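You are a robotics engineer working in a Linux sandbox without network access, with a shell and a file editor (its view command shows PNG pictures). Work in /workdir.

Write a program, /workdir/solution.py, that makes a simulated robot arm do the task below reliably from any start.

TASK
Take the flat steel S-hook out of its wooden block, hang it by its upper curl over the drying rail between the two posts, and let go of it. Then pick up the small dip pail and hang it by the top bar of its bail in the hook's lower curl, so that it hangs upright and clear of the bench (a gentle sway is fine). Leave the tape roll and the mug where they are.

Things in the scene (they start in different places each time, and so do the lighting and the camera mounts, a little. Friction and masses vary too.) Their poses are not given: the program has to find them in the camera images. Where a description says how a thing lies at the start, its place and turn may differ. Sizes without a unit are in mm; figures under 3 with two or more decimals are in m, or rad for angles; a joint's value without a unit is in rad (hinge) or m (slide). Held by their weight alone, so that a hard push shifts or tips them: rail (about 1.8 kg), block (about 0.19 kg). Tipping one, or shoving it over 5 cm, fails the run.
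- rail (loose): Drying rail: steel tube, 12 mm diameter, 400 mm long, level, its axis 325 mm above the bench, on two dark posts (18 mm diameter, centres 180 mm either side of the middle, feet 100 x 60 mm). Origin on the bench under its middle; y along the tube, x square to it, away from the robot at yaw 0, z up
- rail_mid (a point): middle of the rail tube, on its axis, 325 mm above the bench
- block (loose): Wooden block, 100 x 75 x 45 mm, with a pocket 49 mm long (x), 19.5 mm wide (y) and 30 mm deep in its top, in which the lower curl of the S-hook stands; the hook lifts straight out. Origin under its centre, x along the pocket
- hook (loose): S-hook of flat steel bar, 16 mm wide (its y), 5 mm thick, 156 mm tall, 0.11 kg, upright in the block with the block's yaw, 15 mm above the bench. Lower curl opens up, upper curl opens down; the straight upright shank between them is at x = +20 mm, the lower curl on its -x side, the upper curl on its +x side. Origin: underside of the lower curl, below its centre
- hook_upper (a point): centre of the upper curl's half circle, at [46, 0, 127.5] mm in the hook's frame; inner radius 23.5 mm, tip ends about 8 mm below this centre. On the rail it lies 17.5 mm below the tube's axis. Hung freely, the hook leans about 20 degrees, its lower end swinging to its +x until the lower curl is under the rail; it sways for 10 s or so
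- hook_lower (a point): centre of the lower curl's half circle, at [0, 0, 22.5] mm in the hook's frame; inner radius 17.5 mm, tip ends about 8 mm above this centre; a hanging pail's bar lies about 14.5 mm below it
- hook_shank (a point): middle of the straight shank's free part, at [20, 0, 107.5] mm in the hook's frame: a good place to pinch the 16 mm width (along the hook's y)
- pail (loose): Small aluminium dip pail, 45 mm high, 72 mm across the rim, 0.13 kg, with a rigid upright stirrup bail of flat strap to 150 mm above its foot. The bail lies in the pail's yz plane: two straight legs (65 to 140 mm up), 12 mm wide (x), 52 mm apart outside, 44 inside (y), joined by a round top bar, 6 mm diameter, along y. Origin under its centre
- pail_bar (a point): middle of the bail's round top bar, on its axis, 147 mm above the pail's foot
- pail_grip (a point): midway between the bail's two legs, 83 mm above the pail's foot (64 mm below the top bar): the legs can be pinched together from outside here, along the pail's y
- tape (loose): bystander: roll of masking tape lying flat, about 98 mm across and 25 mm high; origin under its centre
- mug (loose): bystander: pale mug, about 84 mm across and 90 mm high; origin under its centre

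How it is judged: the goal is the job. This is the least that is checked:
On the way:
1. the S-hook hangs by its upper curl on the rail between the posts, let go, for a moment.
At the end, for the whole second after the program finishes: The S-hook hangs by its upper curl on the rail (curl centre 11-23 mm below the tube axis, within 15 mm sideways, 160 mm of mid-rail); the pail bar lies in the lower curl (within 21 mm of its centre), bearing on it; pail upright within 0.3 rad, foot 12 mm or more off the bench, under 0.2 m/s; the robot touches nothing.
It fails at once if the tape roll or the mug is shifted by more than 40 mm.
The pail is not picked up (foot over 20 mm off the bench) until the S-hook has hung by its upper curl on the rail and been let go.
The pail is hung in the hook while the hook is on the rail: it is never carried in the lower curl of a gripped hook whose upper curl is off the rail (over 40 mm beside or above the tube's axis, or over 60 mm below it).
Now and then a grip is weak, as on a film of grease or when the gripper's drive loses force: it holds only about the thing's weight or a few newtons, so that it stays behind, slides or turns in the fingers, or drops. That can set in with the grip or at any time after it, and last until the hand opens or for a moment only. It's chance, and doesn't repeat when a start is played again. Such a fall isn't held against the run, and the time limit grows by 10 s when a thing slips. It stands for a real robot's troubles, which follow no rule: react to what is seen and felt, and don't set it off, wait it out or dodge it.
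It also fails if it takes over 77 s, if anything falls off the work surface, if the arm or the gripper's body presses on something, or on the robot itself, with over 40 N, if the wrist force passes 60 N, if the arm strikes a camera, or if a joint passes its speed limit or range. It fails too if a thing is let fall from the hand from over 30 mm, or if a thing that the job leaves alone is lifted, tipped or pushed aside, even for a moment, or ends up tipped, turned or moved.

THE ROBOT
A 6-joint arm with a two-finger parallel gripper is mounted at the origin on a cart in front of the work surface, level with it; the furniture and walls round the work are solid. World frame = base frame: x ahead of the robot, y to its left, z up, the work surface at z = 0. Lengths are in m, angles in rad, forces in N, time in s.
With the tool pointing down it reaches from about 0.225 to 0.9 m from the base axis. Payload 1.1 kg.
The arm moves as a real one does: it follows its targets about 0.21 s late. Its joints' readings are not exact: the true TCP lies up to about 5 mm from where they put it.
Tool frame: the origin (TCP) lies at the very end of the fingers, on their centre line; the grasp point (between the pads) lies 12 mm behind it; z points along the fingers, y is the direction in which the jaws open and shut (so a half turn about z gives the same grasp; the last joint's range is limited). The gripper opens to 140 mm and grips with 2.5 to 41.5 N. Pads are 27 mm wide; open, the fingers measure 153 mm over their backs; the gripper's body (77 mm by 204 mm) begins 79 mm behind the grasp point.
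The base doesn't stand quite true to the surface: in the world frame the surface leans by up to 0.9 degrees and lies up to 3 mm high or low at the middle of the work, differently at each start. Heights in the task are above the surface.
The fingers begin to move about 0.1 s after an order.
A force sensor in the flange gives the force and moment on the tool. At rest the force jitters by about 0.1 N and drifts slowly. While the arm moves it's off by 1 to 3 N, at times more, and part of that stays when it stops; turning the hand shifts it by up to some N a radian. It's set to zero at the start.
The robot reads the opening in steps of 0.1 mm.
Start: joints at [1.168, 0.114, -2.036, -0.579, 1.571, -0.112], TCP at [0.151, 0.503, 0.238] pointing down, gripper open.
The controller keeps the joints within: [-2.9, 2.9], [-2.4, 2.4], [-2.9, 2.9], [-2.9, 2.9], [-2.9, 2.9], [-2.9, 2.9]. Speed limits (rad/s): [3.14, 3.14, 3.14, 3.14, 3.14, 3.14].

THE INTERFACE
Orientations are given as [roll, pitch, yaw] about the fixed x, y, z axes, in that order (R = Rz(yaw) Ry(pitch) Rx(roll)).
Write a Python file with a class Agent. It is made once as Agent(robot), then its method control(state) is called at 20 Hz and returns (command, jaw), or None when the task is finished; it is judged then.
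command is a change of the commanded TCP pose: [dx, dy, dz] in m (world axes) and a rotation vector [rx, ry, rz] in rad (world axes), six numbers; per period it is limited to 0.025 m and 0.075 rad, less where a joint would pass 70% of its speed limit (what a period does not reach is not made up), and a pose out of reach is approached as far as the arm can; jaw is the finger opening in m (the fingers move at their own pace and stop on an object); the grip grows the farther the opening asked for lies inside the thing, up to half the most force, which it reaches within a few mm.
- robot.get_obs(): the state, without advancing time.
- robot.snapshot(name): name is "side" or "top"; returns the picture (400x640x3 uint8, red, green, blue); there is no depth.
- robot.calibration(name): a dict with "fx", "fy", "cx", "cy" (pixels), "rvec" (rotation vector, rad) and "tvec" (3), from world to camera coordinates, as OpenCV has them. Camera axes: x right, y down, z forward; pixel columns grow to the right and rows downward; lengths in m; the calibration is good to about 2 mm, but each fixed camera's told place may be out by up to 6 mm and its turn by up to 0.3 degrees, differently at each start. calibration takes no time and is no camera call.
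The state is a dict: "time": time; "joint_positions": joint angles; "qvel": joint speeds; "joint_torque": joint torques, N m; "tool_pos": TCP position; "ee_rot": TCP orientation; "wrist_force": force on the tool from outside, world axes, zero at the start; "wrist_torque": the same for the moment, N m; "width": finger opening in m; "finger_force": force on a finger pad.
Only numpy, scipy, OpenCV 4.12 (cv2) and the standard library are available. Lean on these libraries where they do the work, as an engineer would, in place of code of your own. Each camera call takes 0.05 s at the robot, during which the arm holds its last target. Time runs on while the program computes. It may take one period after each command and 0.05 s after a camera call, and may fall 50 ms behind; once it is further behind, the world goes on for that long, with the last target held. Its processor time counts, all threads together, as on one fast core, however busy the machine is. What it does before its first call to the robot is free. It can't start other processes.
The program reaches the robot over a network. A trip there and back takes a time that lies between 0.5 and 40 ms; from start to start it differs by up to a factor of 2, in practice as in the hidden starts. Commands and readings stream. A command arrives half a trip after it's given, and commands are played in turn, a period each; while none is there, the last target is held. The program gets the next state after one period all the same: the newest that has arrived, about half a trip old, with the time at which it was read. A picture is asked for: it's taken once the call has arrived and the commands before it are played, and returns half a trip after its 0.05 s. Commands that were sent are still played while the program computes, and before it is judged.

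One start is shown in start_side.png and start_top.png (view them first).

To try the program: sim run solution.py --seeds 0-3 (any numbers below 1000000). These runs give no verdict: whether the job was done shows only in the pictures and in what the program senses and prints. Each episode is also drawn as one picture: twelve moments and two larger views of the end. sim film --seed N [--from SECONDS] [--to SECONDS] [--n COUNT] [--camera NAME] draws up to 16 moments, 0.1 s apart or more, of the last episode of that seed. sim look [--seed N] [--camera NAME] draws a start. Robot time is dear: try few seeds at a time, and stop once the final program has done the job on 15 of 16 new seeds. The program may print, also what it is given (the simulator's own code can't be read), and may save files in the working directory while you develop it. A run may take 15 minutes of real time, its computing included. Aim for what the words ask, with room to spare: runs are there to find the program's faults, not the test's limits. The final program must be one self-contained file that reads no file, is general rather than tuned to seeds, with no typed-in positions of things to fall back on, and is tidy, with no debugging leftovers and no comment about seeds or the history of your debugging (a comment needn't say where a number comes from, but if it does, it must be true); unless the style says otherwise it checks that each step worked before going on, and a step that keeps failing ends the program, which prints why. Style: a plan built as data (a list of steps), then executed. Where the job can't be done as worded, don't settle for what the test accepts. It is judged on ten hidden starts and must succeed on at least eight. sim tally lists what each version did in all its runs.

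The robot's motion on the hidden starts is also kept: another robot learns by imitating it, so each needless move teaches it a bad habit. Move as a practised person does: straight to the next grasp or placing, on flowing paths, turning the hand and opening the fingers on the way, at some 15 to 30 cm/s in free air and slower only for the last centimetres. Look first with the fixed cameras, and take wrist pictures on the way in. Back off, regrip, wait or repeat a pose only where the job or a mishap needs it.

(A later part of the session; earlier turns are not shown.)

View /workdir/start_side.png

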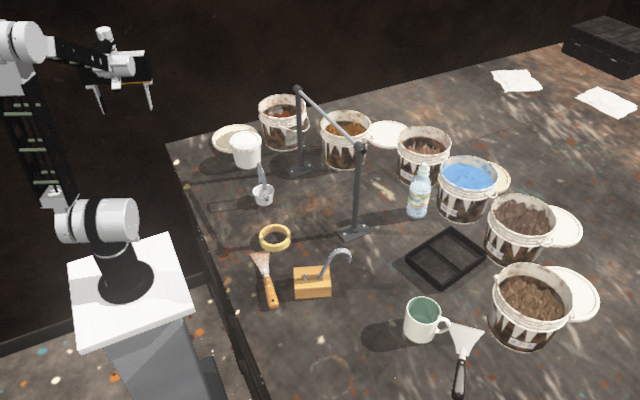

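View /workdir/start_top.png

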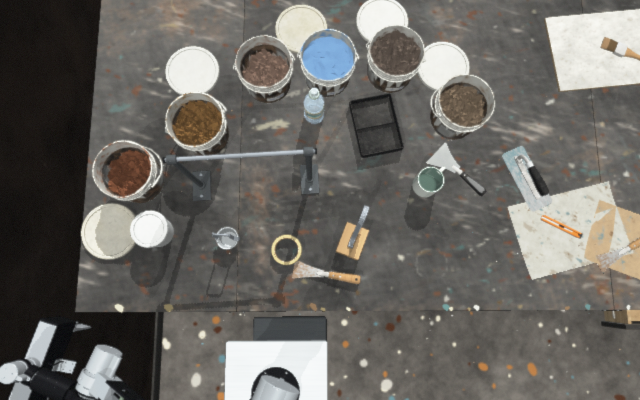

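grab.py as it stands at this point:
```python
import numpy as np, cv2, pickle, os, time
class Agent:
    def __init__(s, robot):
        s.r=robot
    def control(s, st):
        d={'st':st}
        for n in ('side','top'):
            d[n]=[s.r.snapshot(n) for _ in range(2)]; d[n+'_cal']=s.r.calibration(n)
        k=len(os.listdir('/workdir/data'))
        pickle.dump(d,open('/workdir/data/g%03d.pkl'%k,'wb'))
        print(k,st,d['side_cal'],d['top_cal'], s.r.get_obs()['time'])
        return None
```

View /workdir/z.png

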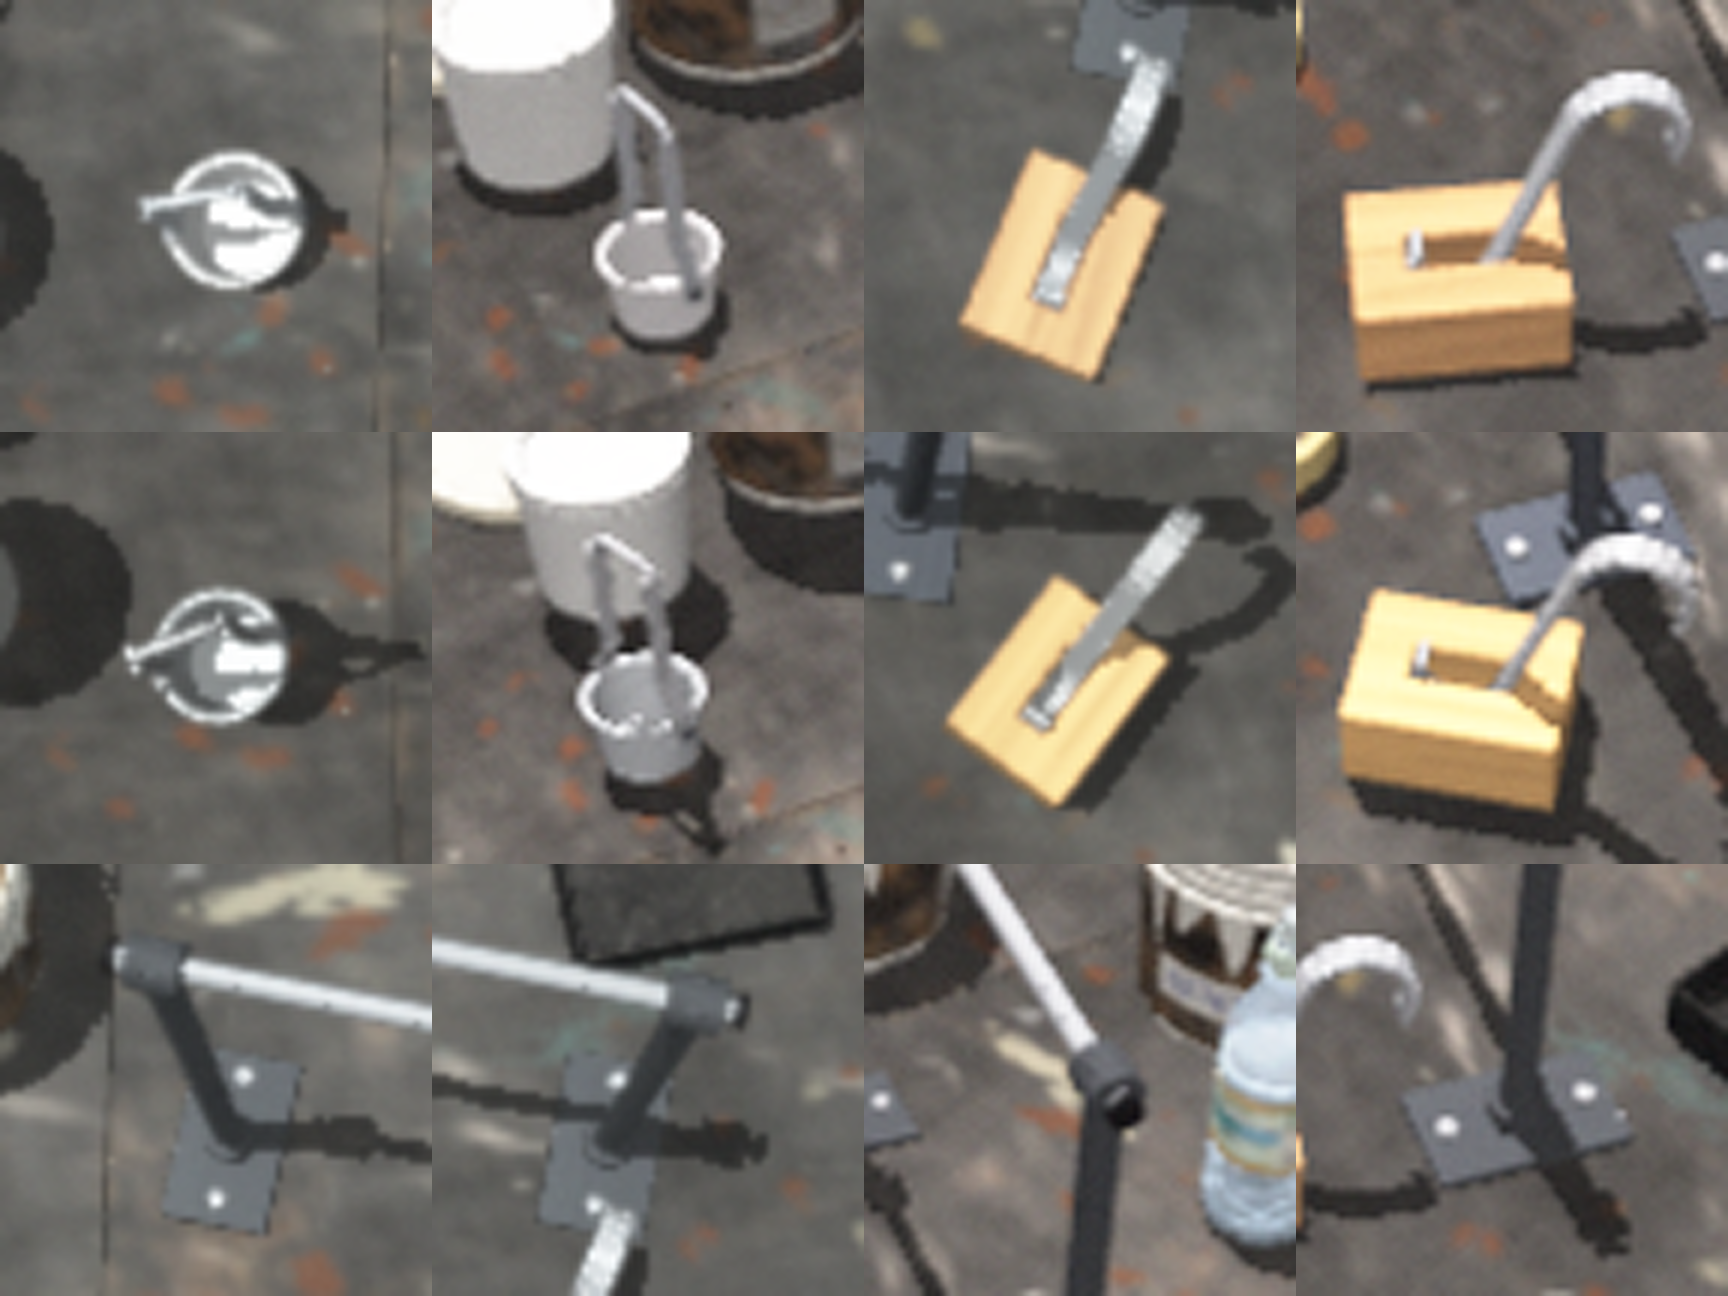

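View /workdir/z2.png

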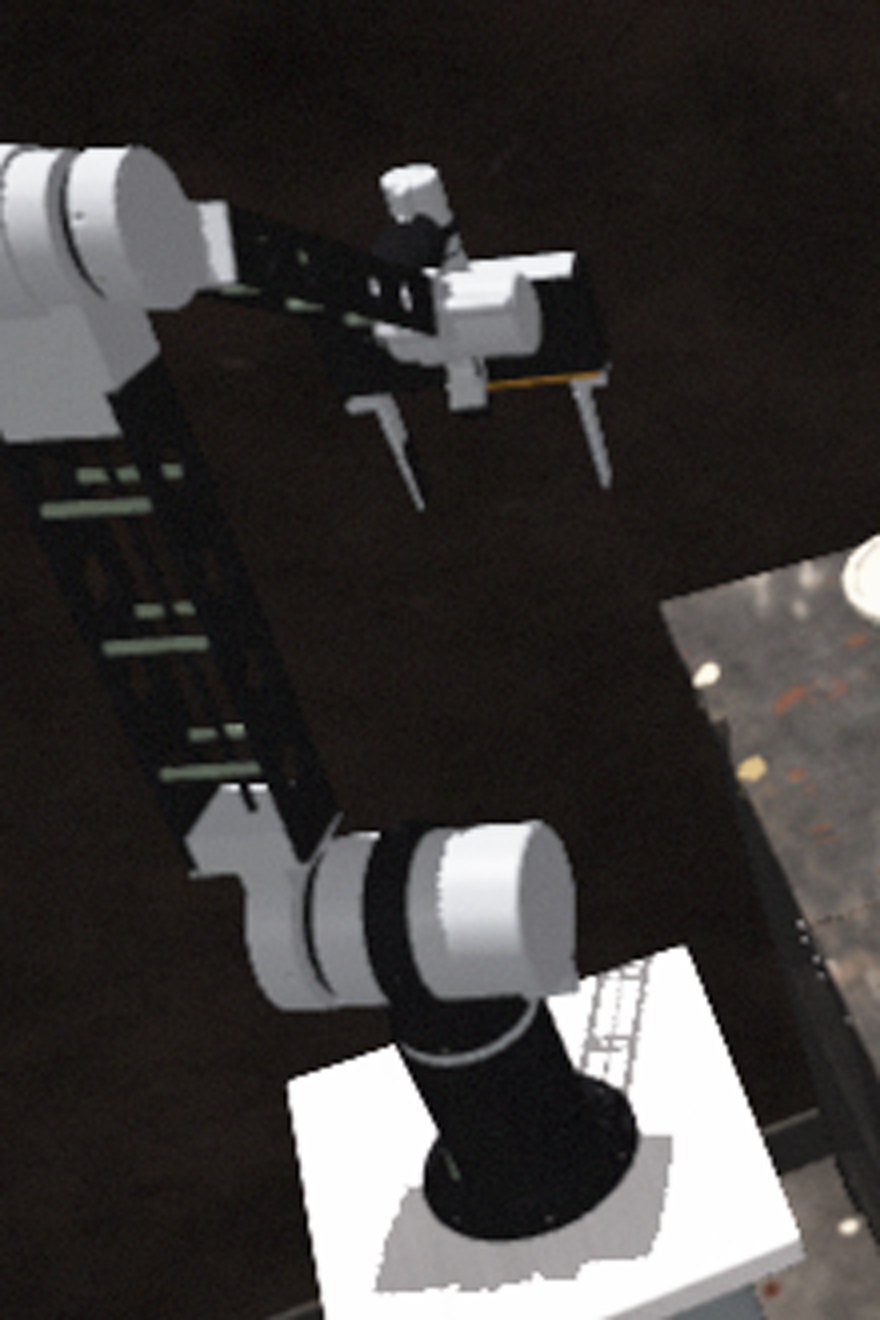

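```bash
cd /workdir; cat > vis.py <<'E'
import cv2
import numpy as np
from scipy.optimize import least_squares
from scipy.spatial.transform import Rotation

cv2.setNumThreads(1)
MM = 1e-3
X, Y, Z = np.eye(3)
CAMERAS = ("top", "side")

RAIL_HEIGHT = 325 * MM
HOOK_UPPER = np.array([46, 0, 127.5]) * MM
HOOK_LOWER = np.array([0, 0, 22.5]) * MM
PAIL_BAR = np.array([0, 0, 147]) * MM


def pose(position=(0, 0, 0), yaw=0.0, pitch=0.0, roll=0.0):
    """4x4 pose from a position and fixed-axis angles."""
    T = np.eye(4)
    T[:3, :3] = Rotation.from_euler("xyz", [roll, pitch, yaw]).as_matrix()
    T[:3, 3] = position
    return T


def at(T, points):
    """Points of frame T in the frame T is given in."""
    return np.asarray(points) @ T[:3, :3].T + T[:3, 3]


def heading(T):
    """Yaw of a frame, taken from its y axis."""
    return np.arctan2(-T[0, 1], T[1, 1])


def nudged(T, deltas, pivot):
    """T shifted by deltas[:, :3] and turned by deltas[:, 3:6] about a pivot, all in its own axes."""
    D = np.tile(np.eye(4), (len(deltas), 1, 1))
    D[:, :3, :3] = Rotation.from_rotvec(deltas[:, 3:6]).as_matrix()
    D[:, :3, 3] = deltas[:, :3] + pivot - D[:, :3, :3] @ pivot
    return T @ D


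# ---------------------------------------------------------------- shapes

def stroke(path, count, width, depth=None, across=Y, shade=1.0):
    """Samples along a bar (mm). Columns: point, tangent, two half axes, roundness, shade.

    The bar is round unless it has a depth; shade is positive for a bar brighter than its surroundings.
    """
    path = np.asarray(path, float)
    run = np.r_[0, np.cumsum(np.linalg.norm(np.diff(path, axis=0), axis=1))]
    ends = np.column_stack([np.interp(np.linspace(0, run[-1], count + 1), run, c) for c in path.T])
    tangent = np.diff(ends, axis=0)
    tangent /= np.linalg.norm(tangent, axis=1, keepdims=True)
    normal = np.cross(tangent, across)
    return np.column_stack([(ends[1:] + ends[:-1]) / 2 * MM, tangent * MM,
                            np.cross(normal, tangent) * width / 2 * MM, normal * (depth or width) / 2 * MM,
                            np.full(count, depth is None), np.full(count, shade)])


def arc(centre, radius, u, v, start, stop):
    angle = np.radians(np.linspace(start, stop, 40))[:, None]
    return np.asarray(centre) + radius * (np.cos(angle) * u + np.sin(angle) * v)


RAIL = np.vstack(
    [stroke([(0, -163, 325), (0, 163, 325)], 40, 12, across=X)]
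    + [stroke([(0, s * 180, 25), (0, s * 180, 305)], 20, 18, shade=-0.8) for s in (-1, 1)])
HOOK = stroke(np.vstack([(-20, 0, 30.5), arc((0, 0, 22.5), 20, X, Z, 180, 360),
                         arc((46, 0, 127.5), 26, X, Z, 180, 0), (72, 0, 119.5)]), 66, 16, 5)
PAIL = np.vstack(
    [stroke(arc((0, 0, 44), 34.5, X, Y, 0, 360), 32, 4, across=Z),
     stroke([(0, -25, 147), (0, 25, 147)], 14, 6, across=X, shade=1.5)]
    + [stroke([(0, s * 24, 65), (0, s * 24, 143)], 12, 12, 4, across=X, shade=0.6) for s in (-1, 1)])
BLOCK_CORNERS = np.array([(x, y, z) for x in (-50, 50) for y in (-37.5, 37.5) for z in (0, 45)]) * MM


# ---------------------------------------------------------------- vision

class Camera:
    def __init__(self, cal):
        self.focal = np.array([cal["fx"], cal["fy"]])
        self.centre = np.array([cal["cx"], cal["cy"]])
        self.from_world = np.eye(4)
        self.from_world[:3, :3] = Rotation.from_rotvec(np.ravel(cal["rvec"])).as_matrix()
        self.from_world[:3, 3] = np.ravel(cal["tvec"])

    @property
    def position(self):
        return np.linalg.inv(self.from_world)[:3, 3]

    def project(self, points, correction=np.eye(4)):
        p = at(correction @ self.from_world, points)
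        return p[..., :2] / p[..., 2:] * self.focal + self.centre

    def on_plane(self, pixels, height):
        pixels = np.atleast_2d(pixels)
        rays = np.column_stack([(pixels - self.centre) / self.focal, np.ones(len(pixels))]) @ self.from_world[:3, :3]
        return self.position + rays * (height - self.position[2]) / rays[:, 2:]


def sample(image, u, v):
    return cv2.remap(image, u.astype(np.float32), v.astype(np.float32), cv2.INTER_LINEAR)


def edge_field(channel, blur):
    """Image gradient, scaled by the local contrast so that faint and strong edges count nearly alike."""
    smooth = cv2.GaussianBlur(channel, (0, 0), blur)
    gx, gy = (cv2.Sobel(smooth, cv2.CV_32F, *d, ksize=1, scale=0.5) for d in ((1, 0), (0, 1)))
    scale = cv2.sqrt(cv2.GaussianBlur(gx * gx + gy * gy, (0, 0), 2.0) + 50 / blur)
    return cv2.merge([gx / scale, gy / scale])


class View:
    """One picture, with the camera that took it."""

    def __init__(self, camera, image):
        self.camera, self.image = camera, image
        self.grey = cv2.min(image[..., 1], image[..., 2]).astype(np.float32)
        self.edges = edge_field(self.grey, 0.6)

    def outline(self, shape, poses):
        """Pixel centre, normal and half width of each sample of a shape, for each pose."""
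        T = (self.camera.from_world @ poses).astype(np.float32)
        vectors = shape[:, :12].reshape(-1, 4, 3).transpose(1, 2, 0).astype(np.float32)
        p, tangent, a, b = (T[:, :3, :3].transpose(1, 0, 2) @ v for v in vectors)
        p += T[:, :3, 3].T[..., None]
        u, v = p[0] / p[2], p[1] / p[2]
        nu, nv = v * tangent[2] - tangent[1], tangent[0] - u * tangent[2]
        length = np.sqrt(nu * nu + nv * nv) + 1e-9
        nu, nv = nu / length, nv / length
        nw = -(nu * u + nv * v)
        a, b = (np.abs(nu * h[0] + nv * h[1] + nw * h[2]) for h in (a, b))
        (fx, fy), (cx, cy) = self.camera.focal.tolist(), self.camera.centre.tolist()
        half = np.where(shape[:, 12] > 0, np.sqrt(a * a + b * b), a + b) * fx / p[2]
        return u * fx + cx, v * fy + cy, nu, nv, np.maximum(half, 0.9), np.minimum(length / MM * 1.5, 1)

    def match(self, shape, poses):
        """How well each sample's two edges show in the picture, for each pose."""
        u, v, nu, nv, half, length = self.outline(shape, poses)
        total = 0
        for side in (-1, 1):
            g = sample(self.edges, u + side * half * nu, v + side * half * nv)
            step = -side * (g[..., 0] * nu + g[..., 1] * nv) * np.sign(shape[:, 13]).astype(np.float32)
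            total = total + np.maximum(step, -0.3 * step)
        return total * length * np.abs(shape[:, 13]).astype(np.float32) / 2


def maximise(score, spread, rounds=10, count=150, start=None):
    """Cross-entropy search for the offsets with the best score; spread is their expected size."""
    rng = np.random.default_rng(0)
    spread = np.asarray(spread, float)
    mean, cov = np.zeros(len(spread)), np.eye(len(spread))
    for k in range(rounds):
        trials = rng.multivariate_normal(mean, cov, count * (3 if k == 0 else 1), method="cholesky")
        trials[0] = mean
        values = score(trials * spread) - 0.004 * (trials ** 2).sum(1)
        best = trials[np.argsort(-values)[:count // 8]]
        cov = 0.25 * cov + 0.75 * (best - best[:6].mean(0)).T @ (best - best[:6].mean(0)) / len(best) + 1e-6 * np.eye(len(spread))
        mean = best[:6].mean(0)
    return mean * spread, float(score((mean * spread)[None])[0])


def fit(shape, views, guess, spread, pivot=np.zeros(3), visible=None, **effort):
    """Pose near the guess at which the shape matches the views best, and that match (about 0.3 to 1.3)."""
    shapes = [shape[visible(view, at(guess, shape[:, :3]))] if visible else shape for view in views]
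    total = max(sum(map(len, shapes)), 1)

    def score(deltas):
        poses = nudged(guess, deltas, pivot)
        return sum((view.match(s, poses).sum(1) for view, s in zip(views, shapes) if len(s)), np.zeros(len(poses))) / total

    delta, quality = maximise(score, spread, **effort)
    return nudged(guess, delta[None], pivot)[0], quality


def flat(shift, turn):
    return [shift, shift, 0, 0, 0, turn]


def in_reach(points):
    points = np.atleast_2d(points)
    distance = np.hypot(points[:, 0], points[:, 1])
    return (points[:, 0] > 0.15) & (distance > 0.25) & (distance < 0.85)


def best_of(shape, views, poses, keep):
    poses = np.array(poses)
    return poses[np.argsort(-sum(view.match(shape, poses).mean(1) for view in views))[:keep]]


def ridges(view):
    return cv2.morphologyEx(view.grey, cv2.MORPH_TOPHAT, np.ones((7, 7), np.uint8))


def find_rail(top):
    """The tube is a long bright line from above; the posts fix its ends."""
    lines = cv2.HoughLinesP((ridges(top) > 40).astype(np.uint8), 1, np.pi / 360, 60, minLineLength=80, maxLineGap=4)
    guesses = []
    for line in ([] if lines is None else lines):
        a, b = top.camera.on_plane(line.reshape(2, 2), RAIL_HEIGHT)
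        middle, along = (a + b) / 2 * (1, 1, 0), (b - a) / np.linalg.norm(b - a)
        along *= np.sign(np.cross(middle, along)[2])
        if in_reach(middle)[0]:
            guesses += [pose(middle + along * s, np.arctan2(-along[0], along[1])) for s in np.arange(-0.06, 0.061, 0.006)]
    if not guesses:
        return None, 0
    return max((fit(RAIL, [top], T, flat(0.004, 0.015), rounds=6, count=60) for T in best_of(RAIL, [top], guesses, 2)),
               key=lambda found: found[1])


def woodiness(view):
    image = view.image.astype(np.float32)
    return image[..., 0] - image[..., 2]


def fit_block(view, guess):
    """Fit the block's silhouette to the edge of the wood-coloured patch."""
    field = edge_field(woodiness(view), 0.8)
    hull = cv2.convexHull(view.camera.project(at(guess, BLOCK_CORNERS)).astype(np.float32), returnPoints=False).ravel()
    corners = np.column_stack([BLOCK_CORNERS[hull], np.ones(len(hull))])
    share = np.linspace(0.1, 0.9, 9)[:, None, None, None]

    def score(deltas):
        a = view.camera.project((nudged(guess, deltas, np.zeros(3)) @ corners.T).transpose(0, 2, 1)[..., :3])
        side = np.roll(a, -1, axis=1) - a
        p = (a + share * side).transpose(1, 2, 0, 3).reshape(len(a), -1, 2)
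        g = sample(field, p[..., 0], p[..., 1]).reshape(len(a), len(hull), -1, 2).mean(2)
        return (g[..., 1] * side[..., 0] - g[..., 0] * side[..., 1]).sum(1) / np.linalg.norm(side, axis=2).sum(1)

    delta, quality = maximise(score, flat(0.007, 0.06), rounds=7, count=80)
    return nudged(guess, delta[None], np.zeros(3))[0], quality


def find_block(top):
    """The wood-coloured patch that is most like a 100 x 75 mm rectangle."""
    mask = ((woodiness(top) > 50) & (top.image[..., 0] > 130)).astype(np.uint8)
    mask = cv2.morphologyEx(mask, cv2.MORPH_CLOSE, np.ones((5, 5), np.uint8))
    found = []
    for contour in cv2.findContours(mask, cv2.RETR_EXTERNAL, cv2.CHAIN_APPROX_SIMPLE)[0]:
        points = top.camera.on_plane(contour[:, 0], 0.04)[:, :2].astype(np.float32)
        centre, size, angle = cv2.minAreaRect(points)
        if in_reach(centre)[0] and 0.085 < max(size) < 0.135 and 0.06 < min(size) < 0.105:
            found.append(fit_block(top, pose((*centre, 0), np.radians(angle + 90 * (size[1] > size[0])))))
    return max(found, key=lambda f: f[1], default=(None, 0))


def find_pail(top):
    """The bright ring of the rim's size that has a bail over it."""
    radius = 34.5 * MM * top.camera.focal[0] / (top.camera.position[2] - 0.045)
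    off = np.hypot(*np.mgrid[-17:18, -17:18]) - radius
    ring, outside = np.exp(-off ** 2 / 2), np.exp(-(off - 3) ** 2 / 2)
    response = cv2.filter2D(top.grey, -1, ring / ring.sum() - outside / outside.sum())
    peaks = np.argwhere((response == cv2.dilate(response, np.ones((15, 15), np.uint8))) & (response > 25))
    places = top.camera.on_plane(peaks[:, ::-1], 0.045) * (1, 1, 0)
    guesses = [pose(p, yaw) for p in places[in_reach(places)] for yaw in np.arange(0, np.pi, 0.1)]
    if not guesses:
        return None, 0
    return max((fit(PAIL, [top], T, flat(0.003, 0.1), rounds=6, count=60) for T in best_of(PAIL, [top], guesses, 3)),
               key=lambda found: found[1])


def align_cameras(cameras, sightings):
    """Correct the told camera poses, within their tolerances, so that both agree about the things seen.

    A sighting is (marks on the thing, its pose according to each camera).
    """
    pixels = [[c.project(at(T, marks)) for c, T in zip(cameras, poses)] for marks, poses in sightings]
    middle = np.mean([poses[0][:3, 3] for _, poses in sightings], axis=0)
    tolerance = np.r_[np.tile([0.003] * 3 + [0.0025] * 3, 2), 0.002, 0.008, 0.008]

    def unpack(x):
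        corrections = nudged(np.eye(4), x[:12].reshape(2, 6), np.zeros(3))
        surface = nudged(np.eye(4), np.array([[0, 0, *x[12:15], 0]]), middle)[0]
        things = [surface @ poses[0] @ pose((dx, dy, 0), turn)
                  for (_, poses), (dx, dy, turn) in zip(sightings, x[15:].reshape(-1, 3))]
        return corrections, surface, things

    def residuals(x):
        corrections, _, things = unpack(x)
        errors = [(c.project(at(T, marks), C) - p).ravel() / 0.5
                  for (marks, _), T, seen in zip(sightings, things, pixels)
                  for c, C, p in zip(cameras, corrections, seen)]
        return np.concatenate([x[:15] / tolerance, *errors])

    corrections, surface, things = unpack(least_squares(residuals, np.zeros(15 + 3 * len(sightings)), method="lm", max_nfev=100).x)
    for camera, correction in zip(cameras, corrections):
        camera.from_world = correction @ camera.from_world
    return surface, things
E
cat > tv.py <<'E'
from vis import *
import pickle,time,glob,sys
def draw(v,shape,T,s=6,w=36,c=None,extra=()):
    u,vv,nu,nv,h,l=[a[0] for a in v.outline(shape,T[None])]
    x,y=(int(u.mean()),int(vv.mean())) if c is None else c
    im=cv2.resize(cv2.copyMakeBorder(v.image,200,200,200,200,0)[200+y-w:200+y+w,200+x-w:200+x+w,::-1],None,fx=s,fy=s,interpolation=cv2.INTER_CUBIC)
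    for sh,TT,col in ((shape,T,(0,0,255)),*extra):
      u,vv,nu,nv,h,l=[a[0] for a in v.outline(sh,TT[None])]
      for sd in(-1,1):
        for a,b in zip(u+sd*h*nu,vv+sd*h*nv):
            cv2.circle(im,(int((a-x+w+.5)*s),int((b-y+w+.5)*s)),1,col,-1)
    return im
if __name__=='__main__':
  rows=[]
  for f in sorted(glob.glob('data/g*.pkl')):
    d=pickle.load(open(f,'rb'));t0=time.process_time()
    top,side=V=[View(Camera(d[n+'_cal']),d[n][0]) for n in CAMERAS]
    rail,q1=find_rail(top);block,q2=find_block(top);pail,q3=find_pail(top)
    t1=time.process_time()
    rs,q4=fit(RAIL,[side],rail,flat(.008,.01),rounds=7,count=80);bs,q5=fit_block(side,block);ps,q6=fit(PAIL,[side],pail,flat(.008,.1),rounds=7,count=80)
    t2=time.process_time()
    f3=lambda T:np.round([*T[:2,3]*1e3,heading(T)*57.3],1)
    print(f,np.round([q1,q2,q3,q4,q5,q6],2),f3(rail),f3(rs)-f3(rail),f3(block),f3(bs)-f3(block),f3(pail),f3(ps)-f3(pail))
    S,(rail,block,pail)=align_cameras([top.camera,side.camera],[(np.array([(0,y,z) for y in(-.18,.18) for z in(0.05,.325)]),(rail,rs)),(BLOCK_CORNERS[1::2],(block,bs)),(np.array([(0,0,.045),(0,0,.147)]),(pail,ps))])
    t3=time.process_time()
    pail,qp=fit(PAIL,V,pail,[.002,.002,.002,0,0,.08])
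    rail,qr=fit(RAIL,V,rail,[.002,.002,.002,0,0,.005])
    out=lambda v,p:(p[:,2]>block[2,3]+.047)
    g=[block@pose((0,0,.0375),yaw,pitch)@pose(-HOOK_LOWER) for yaw in(0,np.pi) for pitch in np.arange(-.1,.6,.03)]
    hook,qh=fit(HOOK,V,best_of(HOOK,V,g,1)[0],[.002,.001,.002,.02,.04,.02],HOOK_LOWER,out)
    t4=time.process_time()
    rel=np.linalg.inv(block)@hook
    print('   ',np.round([qr,qp,qh],2),np.round(at(rel,HOOK_LOWER)*1e3,1),np.round(Rotation.from_matrix(rel[:3,:3]).as_euler('xyz')*57.3,1),f3(pail),np.round([rail[2,3]*1e3,block[2,3]*1e3,pail[2,3]*1e3],1),np.round(np.diff([t0,t1,t2,t3,t4]),2))
    rows.append(np.hstack([draw(v,sh,T,4,32) for sh,T in((HOOK,hook),(PAIL,pail)) for v in V]))
  cv2.imwrite('z.png',np.vstack([np.hstack(rows[i:i+2]) for i in range(0,12,2)]))
E
OMP_NUM_THREADS=1 python3 tv.py
```

View /workdir/z.png

```text
data/g000.pkl [0.8  1.29 0.67 1.   1.28 0.86] [ 692.5 -119.2  -11.5] [-7.5  4.   0.3] [ 501.1 -247.2  158. ] [-8.1  3.7  0.3] [512.6 203.7   8. ] [-6.8  5.4  0.9]
    [0.9  0.76 0.91] [ 1.6 -0.4 36.7] [  0.3  20.2 179.1] [508.8 205.3   8.7] [-0.  -0.   1.2] [0.07 0.01 0.02 0.03]
data/g001.pkl [0.81 1.3  0.72 0.99 1.28 0.81] [651.4 -16.9  -9.5] [-0.2  9.2  0.2] [ 513.3 -269.8  140.8] [-1.5  8.3 -0.2] [464.  220.5  17.1] [-0.4 10.6  2. ]
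    [0.9  0.77 0.88] [ 1.8 -0.4 35.7] [ -0.   20.9 179.7] [463.3 223.9  18.4] [0.3 0.2 0.9] [0.05 0.01 0.02 0.03]
data/g002.pkl [0.77 1.32 0.59 0.94 1.32 0.69] [711.  -47.7   4.6] [ 0.8 -1.6  0. ] [ 467.2 -394.3  154.9] [0.2 2.6 0.9] [480.4 228.1  39.1] [  2.4  -7.9 -11.5]
    [0.86 0.65 0.76] [ 3.4  0.4 36.2] [ -0.8  19.5 178.6] [481.1 228.4  30.5] [ 0.7  1.5 -1.1] [0.05 0.01 0.02 0.03]
data/g003.pkl [0.8  1.34 0.6  0.83 1.25 0.74] [693.3 -18.4  10.6] [  4.2 -12.4   0. ] [ 420.1 -392.3  154.7] [ 5.6 -8.5  0.6] [447.1 180.2  19.9] [  7.2 -12.2  -2.8]
    [0.81 0.66 0.79] [ 1.4 -0.2 37.6] [ -1.   21.6 179. ] [450.5 175.9  18.9] [-0.5  0.2  0.1] [0.04 0.01 0.02 0.03]
data/g004.pkl [0.82 1.35 0.63 0.99 1.27 0.76] [680.1 -53.9  -9.9] [4.2 2.8 0.4] [ 442.3 -355.2  138.1] [ 3.8  2.4 -0.7] [506.1 248.6  23.7] [ 2.1 -0.5 -1.9]
    [0.9  0.7  0.75] [ 0.2 -0.  37.5] [ -1.4  20.9 179.1] [507.6 249.2  22.8] [ 0.8  0.8 -1.5] [0.05 0.01 0.02 0.03]
data/g005.pkl [0.81 1.3  0.61 0.95 1.23 0.78] [ 6.36e+02 -1.00e-01  9.60e+00] [2.3 9.7 0.5] [ 488.2 -296.   158.4] [-1.5  3.4  0.9] [486.9 184.   32.8] [ 0.6  8.  -0.7]
    [0.89 0.69 0.73] [ 3.2 -0.2 36.5] [ -0.4  21.5 178.8] [486.3 184.8  32.6] [ 2.  -0.2  0.8] [0.05 0.01 0.02 0.03]
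data/g006.pkl [0.8  1.24 0.67 1.02 1.24 0.81] [689.  -26.   -5.5] [ 8.  13.2 -0.2] [ 523.  -295.7  160.2] [ 4.7 11.  -0.2] [412.4 221.5  35.6] [ 9.4 12.1 -0.3]
    [0.91 0.72 0.8 ] [ 1.6 -0.2 36.8] [ -0.4  20.9 179. ] [415.9 226.6  35.9] [1.5 0.5 1.1] [0.05 0.01 0.02 0.03]
data/g007.pkl [0.78 1.34 0.62 0.97 1.28 0.81] [613.1 -29.9  -6.3] [-3.   5.2 -0.1] [ 453.  -273.5  155.8] [-6.7  4.2 -0.6] [454.2 171.6  13.1] [ -5.5   7.1 -10.3]
    [0.87 0.7  0.73] [ 1.5  0.6 37.1] [ -0.6  19.7 178.7] [450.1 173.3   4.8] [0.5 0.  0.2] [0.05 0.01 0.02 0.03]
data/g008.pkl [0.86 1.27 0.53 1.11 1.26 0.33] [674.6 -59.5  -1.3] [ 0.9 -4.9  0.2] [ 435.1 -325.2  140.5] [ 0.1 -2.7 -0.2] [ 720.8 -213.2   -1.5] [-12.3  20.8   5.5]
    [0.84 0.3  0.81] [ 0.4  1.  36.1] [ -1.7  21.2 179.2] [ 717.  -200.3  -13.4] [ 2.1 -1.3  1.8] [0.05 0.01 0.02 0.03]
data/g009.pkl [0.77 1.31 0.59 0.78 1.3  0.84] [673.1 -58.7  -3.6] [ 0.7 12.5  0.3] [ 488.6 -216.1  151.3] [-1.5  8.3 -0.7] [481.2 130.6   7.2] [ 0.7 11.9  7.2]
    [0.77 0.71 0.92] [ 1.7 -0.1 36.5] [ -0.5  21.4 179.6] [481.1 134.1  14.2] [1.1 0.2 1.5] [0.05 0.01 0.02 0.03]
data/g010.pkl [0.81 1.34 0.61 0.97 1.21 0.79] [641.5  18.7  -9.5] [-13.3   7.2   0.4] [ 465.4 -283.3  160.1] [-12.8   4.1   0.7] [476.7 128.   32.2] [-14.2   1.7   1. ]
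    [0.89 0.69 0.77] [ 0.6 -0.6 37. ] [ -0.5  20.5 178.7] [470.8 129.4  32.9] [ 0.7  0.2 -1.5] [0.06 0.01 0.02 0.03]
data/g011.pkl [0.78 1.27 0.73 0.85 1.26 0.58] [628.9 -82.7 -10.6] [11.2  7.7  0.1] [ 475.5 -312.7  139. ] [ 9.9  6.1 -0.4] [452.3 248.7  20.5] [ 9.   3.2 -0.8]
    [0.82 0.65 0.86] [-3.2  0.7 34.4] [ -0.8  18.7 178.9] [457.2 251.1  20.1] [ 1.4  1.  -2.1] [0.05 0.01 0.02 0.03]
```

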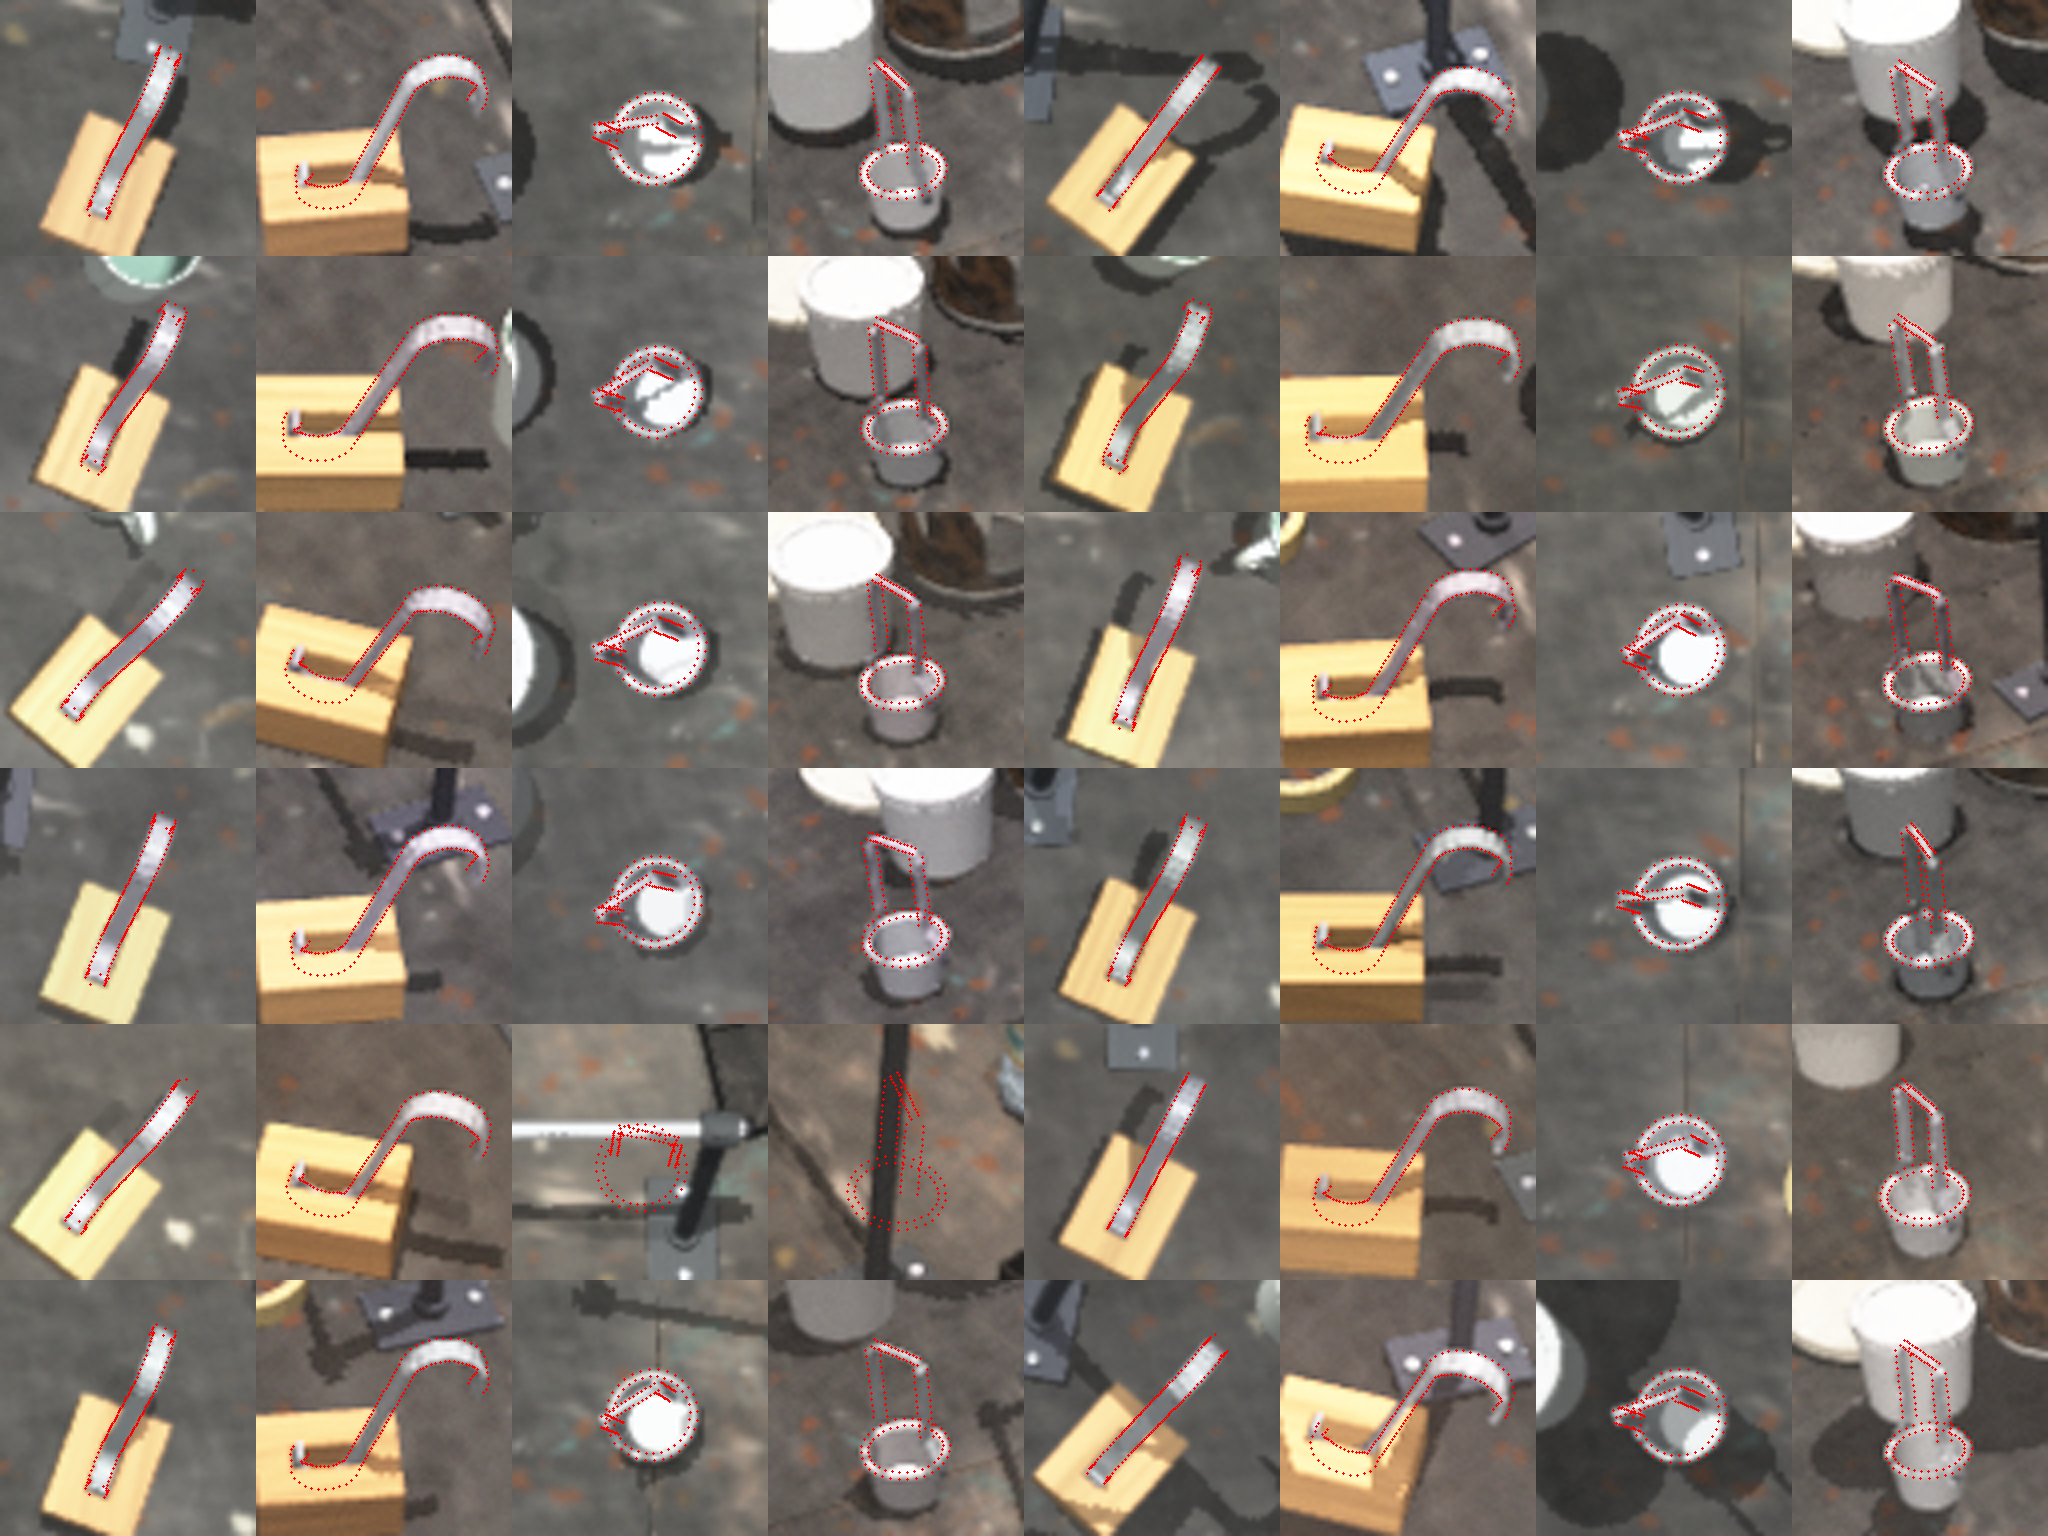

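```bash
cd /workdir; python3 - <<'E'
s=open('vis.py').read()
a=s.index('def find_pail'); b=s.index('def align_cameras')
s=s[:a]+'''def find_pail(top, side):
    """The bright ring of the rim's size that has a bail over it; its pose according to each camera."""
    radius = 34.5 * MM * top.camera.focal[0] / (top.camera.position[2] - 0.045)
    off = np.hypot(*np.mgrid[-17:18, -17:18]) - radius
    ring, outside = np.exp(-off ** 2 / 2), np.exp(-(off - 3) ** 2 / 2)
    response = cv2.filter2D(top.grey, -1, ring / ring.sum() - outside / outside.sum())
    peaks = np.argwhere((response == cv2.dilate(response, np.ones((15, 15), np.uint8))) & (response > 15))
    peaks = peaks[np.argsort(-response[tuple(peaks.T)])]
    places = top.camera.on_plane(peaks[:, ::-1], 0.045) * (1, 1, 0)
    found = []
    for place in places[in_reach(places)][:5]:
        guesses = [pose(place + (dx, dy, 0), yaw) for dx in (-0.003, 0, 0.003) for dy in (-0.003, 0, 0.003)
                   for yaw in np.arange(0, np.pi, 0.15)]
        above, q_top = fit(PAIL, [top], best_of(PAIL, [top], guesses, 1)[0], flat(0.003, 0.15), rounds=6, count=60)
        beside, q_side = fit(PAIL, [side], above, flat(0.009, 0.15), rounds=8, count=100)
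        found.append(((above, beside), (q_top + q_side) / 2))
    return max(found, key=lambda f: f[1], default=(None, 0))


'''+s[b:]
open('vis.py','w').write(s)
t=open('tv.py').read()
t=t.replace("pail,q3=find_pail(top)","(pail,ps),q3=find_pail(top,side)").replace(";ps,q6=fit(PAIL,[side],pail,flat(.008,.1),rounds=7,count=80)",";q6=0")
t=t.replace("    rows.append","""    cl=[]
    for tilt in (25,35,45,55):
        G=pose(at(hook,[.02,0,.095]),heading(hook),-np.radians(tilt),np.pi)
        P=at(np.linalg.inv(G)@rail,[(0,-.18,z) for z in np.arange(0,.33,.01)]+[(0,y,.325) for y in np.arange(-.2,0,.01)])
        cl.append(np.linalg.norm(np.maximum(np.abs(P-[0,0,-.079-.06])-[.0385,.102,.06],0),axis=1).min()-.009)
    print('    clear',np.round(np.array(cl)*1e3))
    rows.append""")
open('tv.py','w').write(t)
E
OMP_NUM_THREADS=1 python3 tv.py | grep -v '^    \['
cat > act0.py <<'E'

import pickle, os
def tool_pose(grasp, yaw, tilt):
    return pose(grasp, yaw, -tilt, np.pi) @ pose((0, 0, 0.012))
def ease(s):
    s=np.clip(s,0,1); return s*s*(3-2*s)
class Agent:
    def __init__(s, robot):
        s.robot=robot; s.cameras=[Camera(robot.calibration(n)) for n in CAMERAS]; s.g=s.run(); s.jaw=.14; s.log=[]; s.pics=[]
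    def control(s, st):
        s.state=st; s.log.append((st,getattr(s,'target',None),s.jaw))
        c=next(s.g,None)
        if c is None:
            pickle.dump((s.log,s.pics),open('/workdir/data/r%03d.pkl'%len([f for f in os.listdir('/workdir/data') if f[0]=='r']),'wb'))
        return c
    def tool(s):
        r,p,y=s.state['ee_rot']; return pose(s.state['tool_pos'],y,p,r)
    def look(s,tag,**k):
        V=[View(c,s.robot.snapshot(n)) for c,n in zip(s.cameras,CAMERAS)]
        s.pics.append((tag,s.state['time'],s.tool(),[v.image for v in V],[dict(c.__dict__) for c in s.cameras],k)); return V
    def wait(s,t):
        for _ in range(round(t*20)): yield np.zeros(6),s.jaw
    def move(s,*legs):
        start=s.target; prev=start; t=0; L=[]
        for T,speed in legs:
            d=T[:3,3]-prev[:3,3]; w=Rotation.from_matrix(T[:3,:3]@prev[:3,:3].T).as_rotvec()
            dur=max(np.linalg.norm(d)/speed,np.linalg.norm(w)/.8,.4)
            if L: t-=.4*min(dur,L[-1][1])
            L.append((t,dur,d,w)); t+=dur; prev=T
        for now in np.arange(.05,t+.05,.05):
            T=start.copy()
            for t0,dur,d,w in L:
                e=ease((now-t0)/dur); T[:3,3]+=e*d; T[:3,:3]=Rotation.from_rotvec(e*w).as_matrix()@T[:3,:3]
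            c=np.r_[T[:3,3]-s.target[:3,3],Rotation.from_matrix(T[:3,:3]@s.target[:3,:3].T).as_rotvec()]
            s.target=T
            yield c,s.jaw
    def run(s):
        s.target=s.tool()
        top,side=V=s.look('start')
        rail,q1=find_rail(top);block,q2=find_block(top);(pail,ps),q3=find_pail(top,side)
        rs,q4=fit(RAIL,[side],rail,flat(.008,.01),rounds=7,count=80);bs,q5=fit_block(side,block)
        S,(rail,block,pail)=align_cameras(s.cameras,[(np.array([(0,y,z) for y in(-.18,.18) for z in(0.05,.325)]),(rail,rs)),(BLOCK_CORNERS[1::2],(block,bs)),(np.array([(0,0,.045),(0,0,.147)]),(pail,ps))])
        pail,qp=fit(PAIL,V,pail,[.002,.002,.002,0,0,.08])
        rail,qr=fit(RAIL,V,rail,[.002,.002,.002,0,0,.005])
        out=lambda v,p:(p[:,2]>block[2,3]+.047)
        g=[block@pose((0,0,.0375),yaw,pitch)@pose(-HOOK_LOWER) for yaw in(0,np.pi) for pitch in np.arange(-.1,.6,.03)]
        hook,qh=fit(HOOK,V,best_of(HOOK,V,g,1)[0],[.002,.001,.002,.02,.04,.02],HOOK_LOWER,out)
        inv=np.linalg.inv
        G=tool_pose(at(hook,[.02,0,.095]),heading(hook),np.radians(40))
        pre=G@pose((0,0,-.08)); s.jaw=.06
        yield from s.move((pose((0,0,.06))@pre,.25),(pre,.2),(G,.1))
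        yield from s.wait(.5); s.look('pregrip',hook=hook)
        s.jaw=0
        yield from s.wait(1.2); s.look('grip',hook=hook)
        H=inv(G)@hook
        hung=rail@pose((0,0,RAIL_HEIGHT-.0175),0,-np.radians(22))@pose(-HOOK_UPPER)
        def tube(x,z): return hung@pose(np.array([46,0,0])*MM+at(pose(pitch=np.radians(22)),[0,0,.0175])+[0,0,.1275]-np.array([x,0,z])*MM)@inv(H)
        up=pose((0,0,.06))@G
        yield from s.move((up,.12),(pose((-.05,0,.06))@up,.2),(tube(115,100),.22))
        yield from s.wait(.5); V=s.look('prehang',hook=s.tool()@H,rail=rail)
        h2,q=fit(HOOK,V,s.tool()@H,[.004,.004,.004,.02,.05,.02],np.array([.02,0,.095]))
        print(q,np.round(inv(s.tool()@H)@h2,3))
        yield from s.move((tube(54,104),.1),(tube(52,140),.06))
        yield from s.wait(.5); s.look('hang',hook=s.tool()@H,rail=rail)
        s.jaw=.06
        yield from s.wait(.6)
        back=s.target@pose((0,0,-.08))
        yield from s.move((back,.15))
        for i in range(4):
            s.look('hung',hook=hung,rail=rail); yield from s.wait(.05)
        if pail[0,0]<0: pail=pail@pose(yaw=np.pi)
        G=tool_pose(at(pail,[0,0,.092]),heading(pail),np.radians(50)); pre=G@pose((0,0,-.09)); s.jaw=.09
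        yield from s.move((pre,.22),(G,.1))
        yield from s.wait(.5); s.look('prepail',pail=pail,hook=hung)
        s.jaw=0
        yield from s.wait(1.); s.look('pail',pail=pail,hook=hung)
        H=inv(G)@pail
        def bar(x,z): return pose(at(hung,np.array([x,0,z])*MM)-PAIL_BAR,heading(rail))@inv(H)
        yield from s.move((pose((0,0,.05))@G,.12),(bar(-65,65),.2))
        yield from s.wait(.5); s.look('preins',pail=s.tool()@H,hook=hung)
        yield from s.move((bar(-2,46),.08),(bar(-4,12),.06))
        yield from s.wait(.5); s.look('ins',pail=s.tool()@H,hook=hung)
        s.jaw=.09
        yield from s.wait(.6)
        P=s.tool()@H
        yield from s.move((s.target@pose((0,0,-.09)),.15))
        yield from s.wait(.5); s.look('end',pail=P,hook=hung)
E
cat vis.py act0.py > dev.py; sim run dev.py --seeds 0-0; ls pics
```

```text
data/g000.pkl [0.8  1.29 0.77 1.   1.28 0.  ] [ 692.5 -119.2  -11.5] [-7.5  4.   0.3] [ 501.1 -247.2  158. ] [-8.1  3.7  0.3] [512.5 203.7   7.9] [-6.7  5.3  1.1]
    clear [110. 125. 140. 154.]
data/g001.pkl [0.81 1.3  0.77 0.99 1.28 0.  ] [651.4 -16.9  -9.5] [-0.2  9.2  0.2] [ 513.3 -269.8  140.8] [-1.5  8.3 -0.2] [464.  220.4  17.8] [-0.3 10.8  1.5]
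    clear [16. 17. 24. 35.]
data/g002.pkl [0.77 1.32 0.66 0.94 1.32 0.  ] [711.  -47.7   4.6] [ 0.8 -1.6  0. ] [ 467.2 -394.3  154.9] [0.2 2.6 0.9] [479.8 227.4  29.2] [ 3.1 -7.4 -2.8]
    clear [190. 200. 210. 220.]
data/g003.pkl [0.8  1.34 0.67 0.83 1.25 0.  ] [693.3 -18.4  10.6] [  4.2 -12.4   0. ] [ 420.1 -392.3  154.7] [ 5.6 -8.5  0.6] [447.1 180.5  21.3] [  7.4 -12.8  -4.9]
    clear [244. 253. 262. 272.]
data/g004.pkl [0.82 1.35 0.7  0.99 1.27 0.  ] [680.1 -53.9  -9.9] [4.2 2.8 0.4] [ 442.3 -355.2  138.1] [ 3.8  2.4 -0.7] [506.1 248.7  23.9] [ 2.1 -0.5 -2.1]
    clear [121. 125. 130. 136.]
data/g005.pkl [0.81 1.3  0.69 0.95 1.23 0.  ] [ 6.36e+02 -1.00e-01  9.60e+00] [2.3 9.7 0.5] [ 488.2 -296.   158.4] [-1.5  3.4  0.9] [486.8 183.9  32.2] [ 0.6  8.3 -0.1]
    clear [ 99. 111. 123. 134.]
data/g006.pkl [0.8  1.24 0.74 1.02 1.24 0.  ] [689.  -26.   -5.5] [ 8.  13.2 -0.2] [ 523.  -295.7  160.2] [ 4.7 11.  -0.2] [412.5 221.4  35.8] [ 9.5 12.1 -0.7]
    clear [ 63.  77.  90. 104.]
data/g007.pkl [0.78 1.34 0.72 0.97 1.28 0.  ] [613.1 -29.9  -6.3] [-3.   5.2 -0.1] [ 453.  -273.5  155.8] [-6.7  4.2 -0.6] [454.2 171.5  13. ] [ -5.4   7.5 -10.4]
    clear [50. 65. 80. 93.]
data/g008.pkl [0.86 1.27 0.73 1.11 1.26 0.  ] [674.6 -59.5  -1.3] [ 0.9 -4.9  0.2] [ 435.1 -325.2  140.5] [ 0.1 -2.7 -0.2] [416.4 122.9  17.7] [ 1.6 -8.4  0.1]
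    clear [132. 141. 151. 161.]
data/g009.pkl [0.77 1.31 0.72 0.78 1.3  0.  ] [673.1 -58.7  -3.6] [ 0.7 12.5  0.3] [ 488.6 -216.1  151.3] [-1.5  8.3 -0.7] [481.2 130.7   8.1] [ 0.6 11.6  7.2]
    clear [108. 124. 139. 153.]
data/g010.pkl [0.81 1.34 0.7  0.97 1.21 0.  ] [641.5  18.7  -9.5] [-13.3   7.2   0.4] [ 465.4 -283.3  160.1] [-12.8   4.1   0.7] [476.7 127.9  32.5] [-14.3   2.    0.8]
    clear [ 73.  83.  94. 105.]
data/g011.pkl [0.78 1.27 0.65 0.85 1.26 0.  ] [628.9 -82.7 -10.6] [11.2  7.7  0.1] [ 475.5 -312.7  139. ] [ 9.9  6.1 -0.4] [452.4 248.6  20.2] [ 8.9  3.6 -0.7]
    clear [11. 20. 32. 45.]
seed 0: ran (23.38 s, 0.1 s of it while the program computed)
  peaks (forces smoothed over 0.04 s; joint_speed as a share of its limit): {'wrist_N': 2.27, 'joint_speed': 0.46}
  printed:
    0.591225696332527 [[ 1.     0.011  0.018 -0.002]
     [-0.011  1.     0.006  0.005]
     [-0.018 -0.006  1.    -0.003]
     [ 0.     0.     0.     1.   ]]
seed 0 drawn, picture: /workdir/pics/film_13_0.png
1 run
film_13_0.png
look_1.png
look_2.png
look_3.png
```

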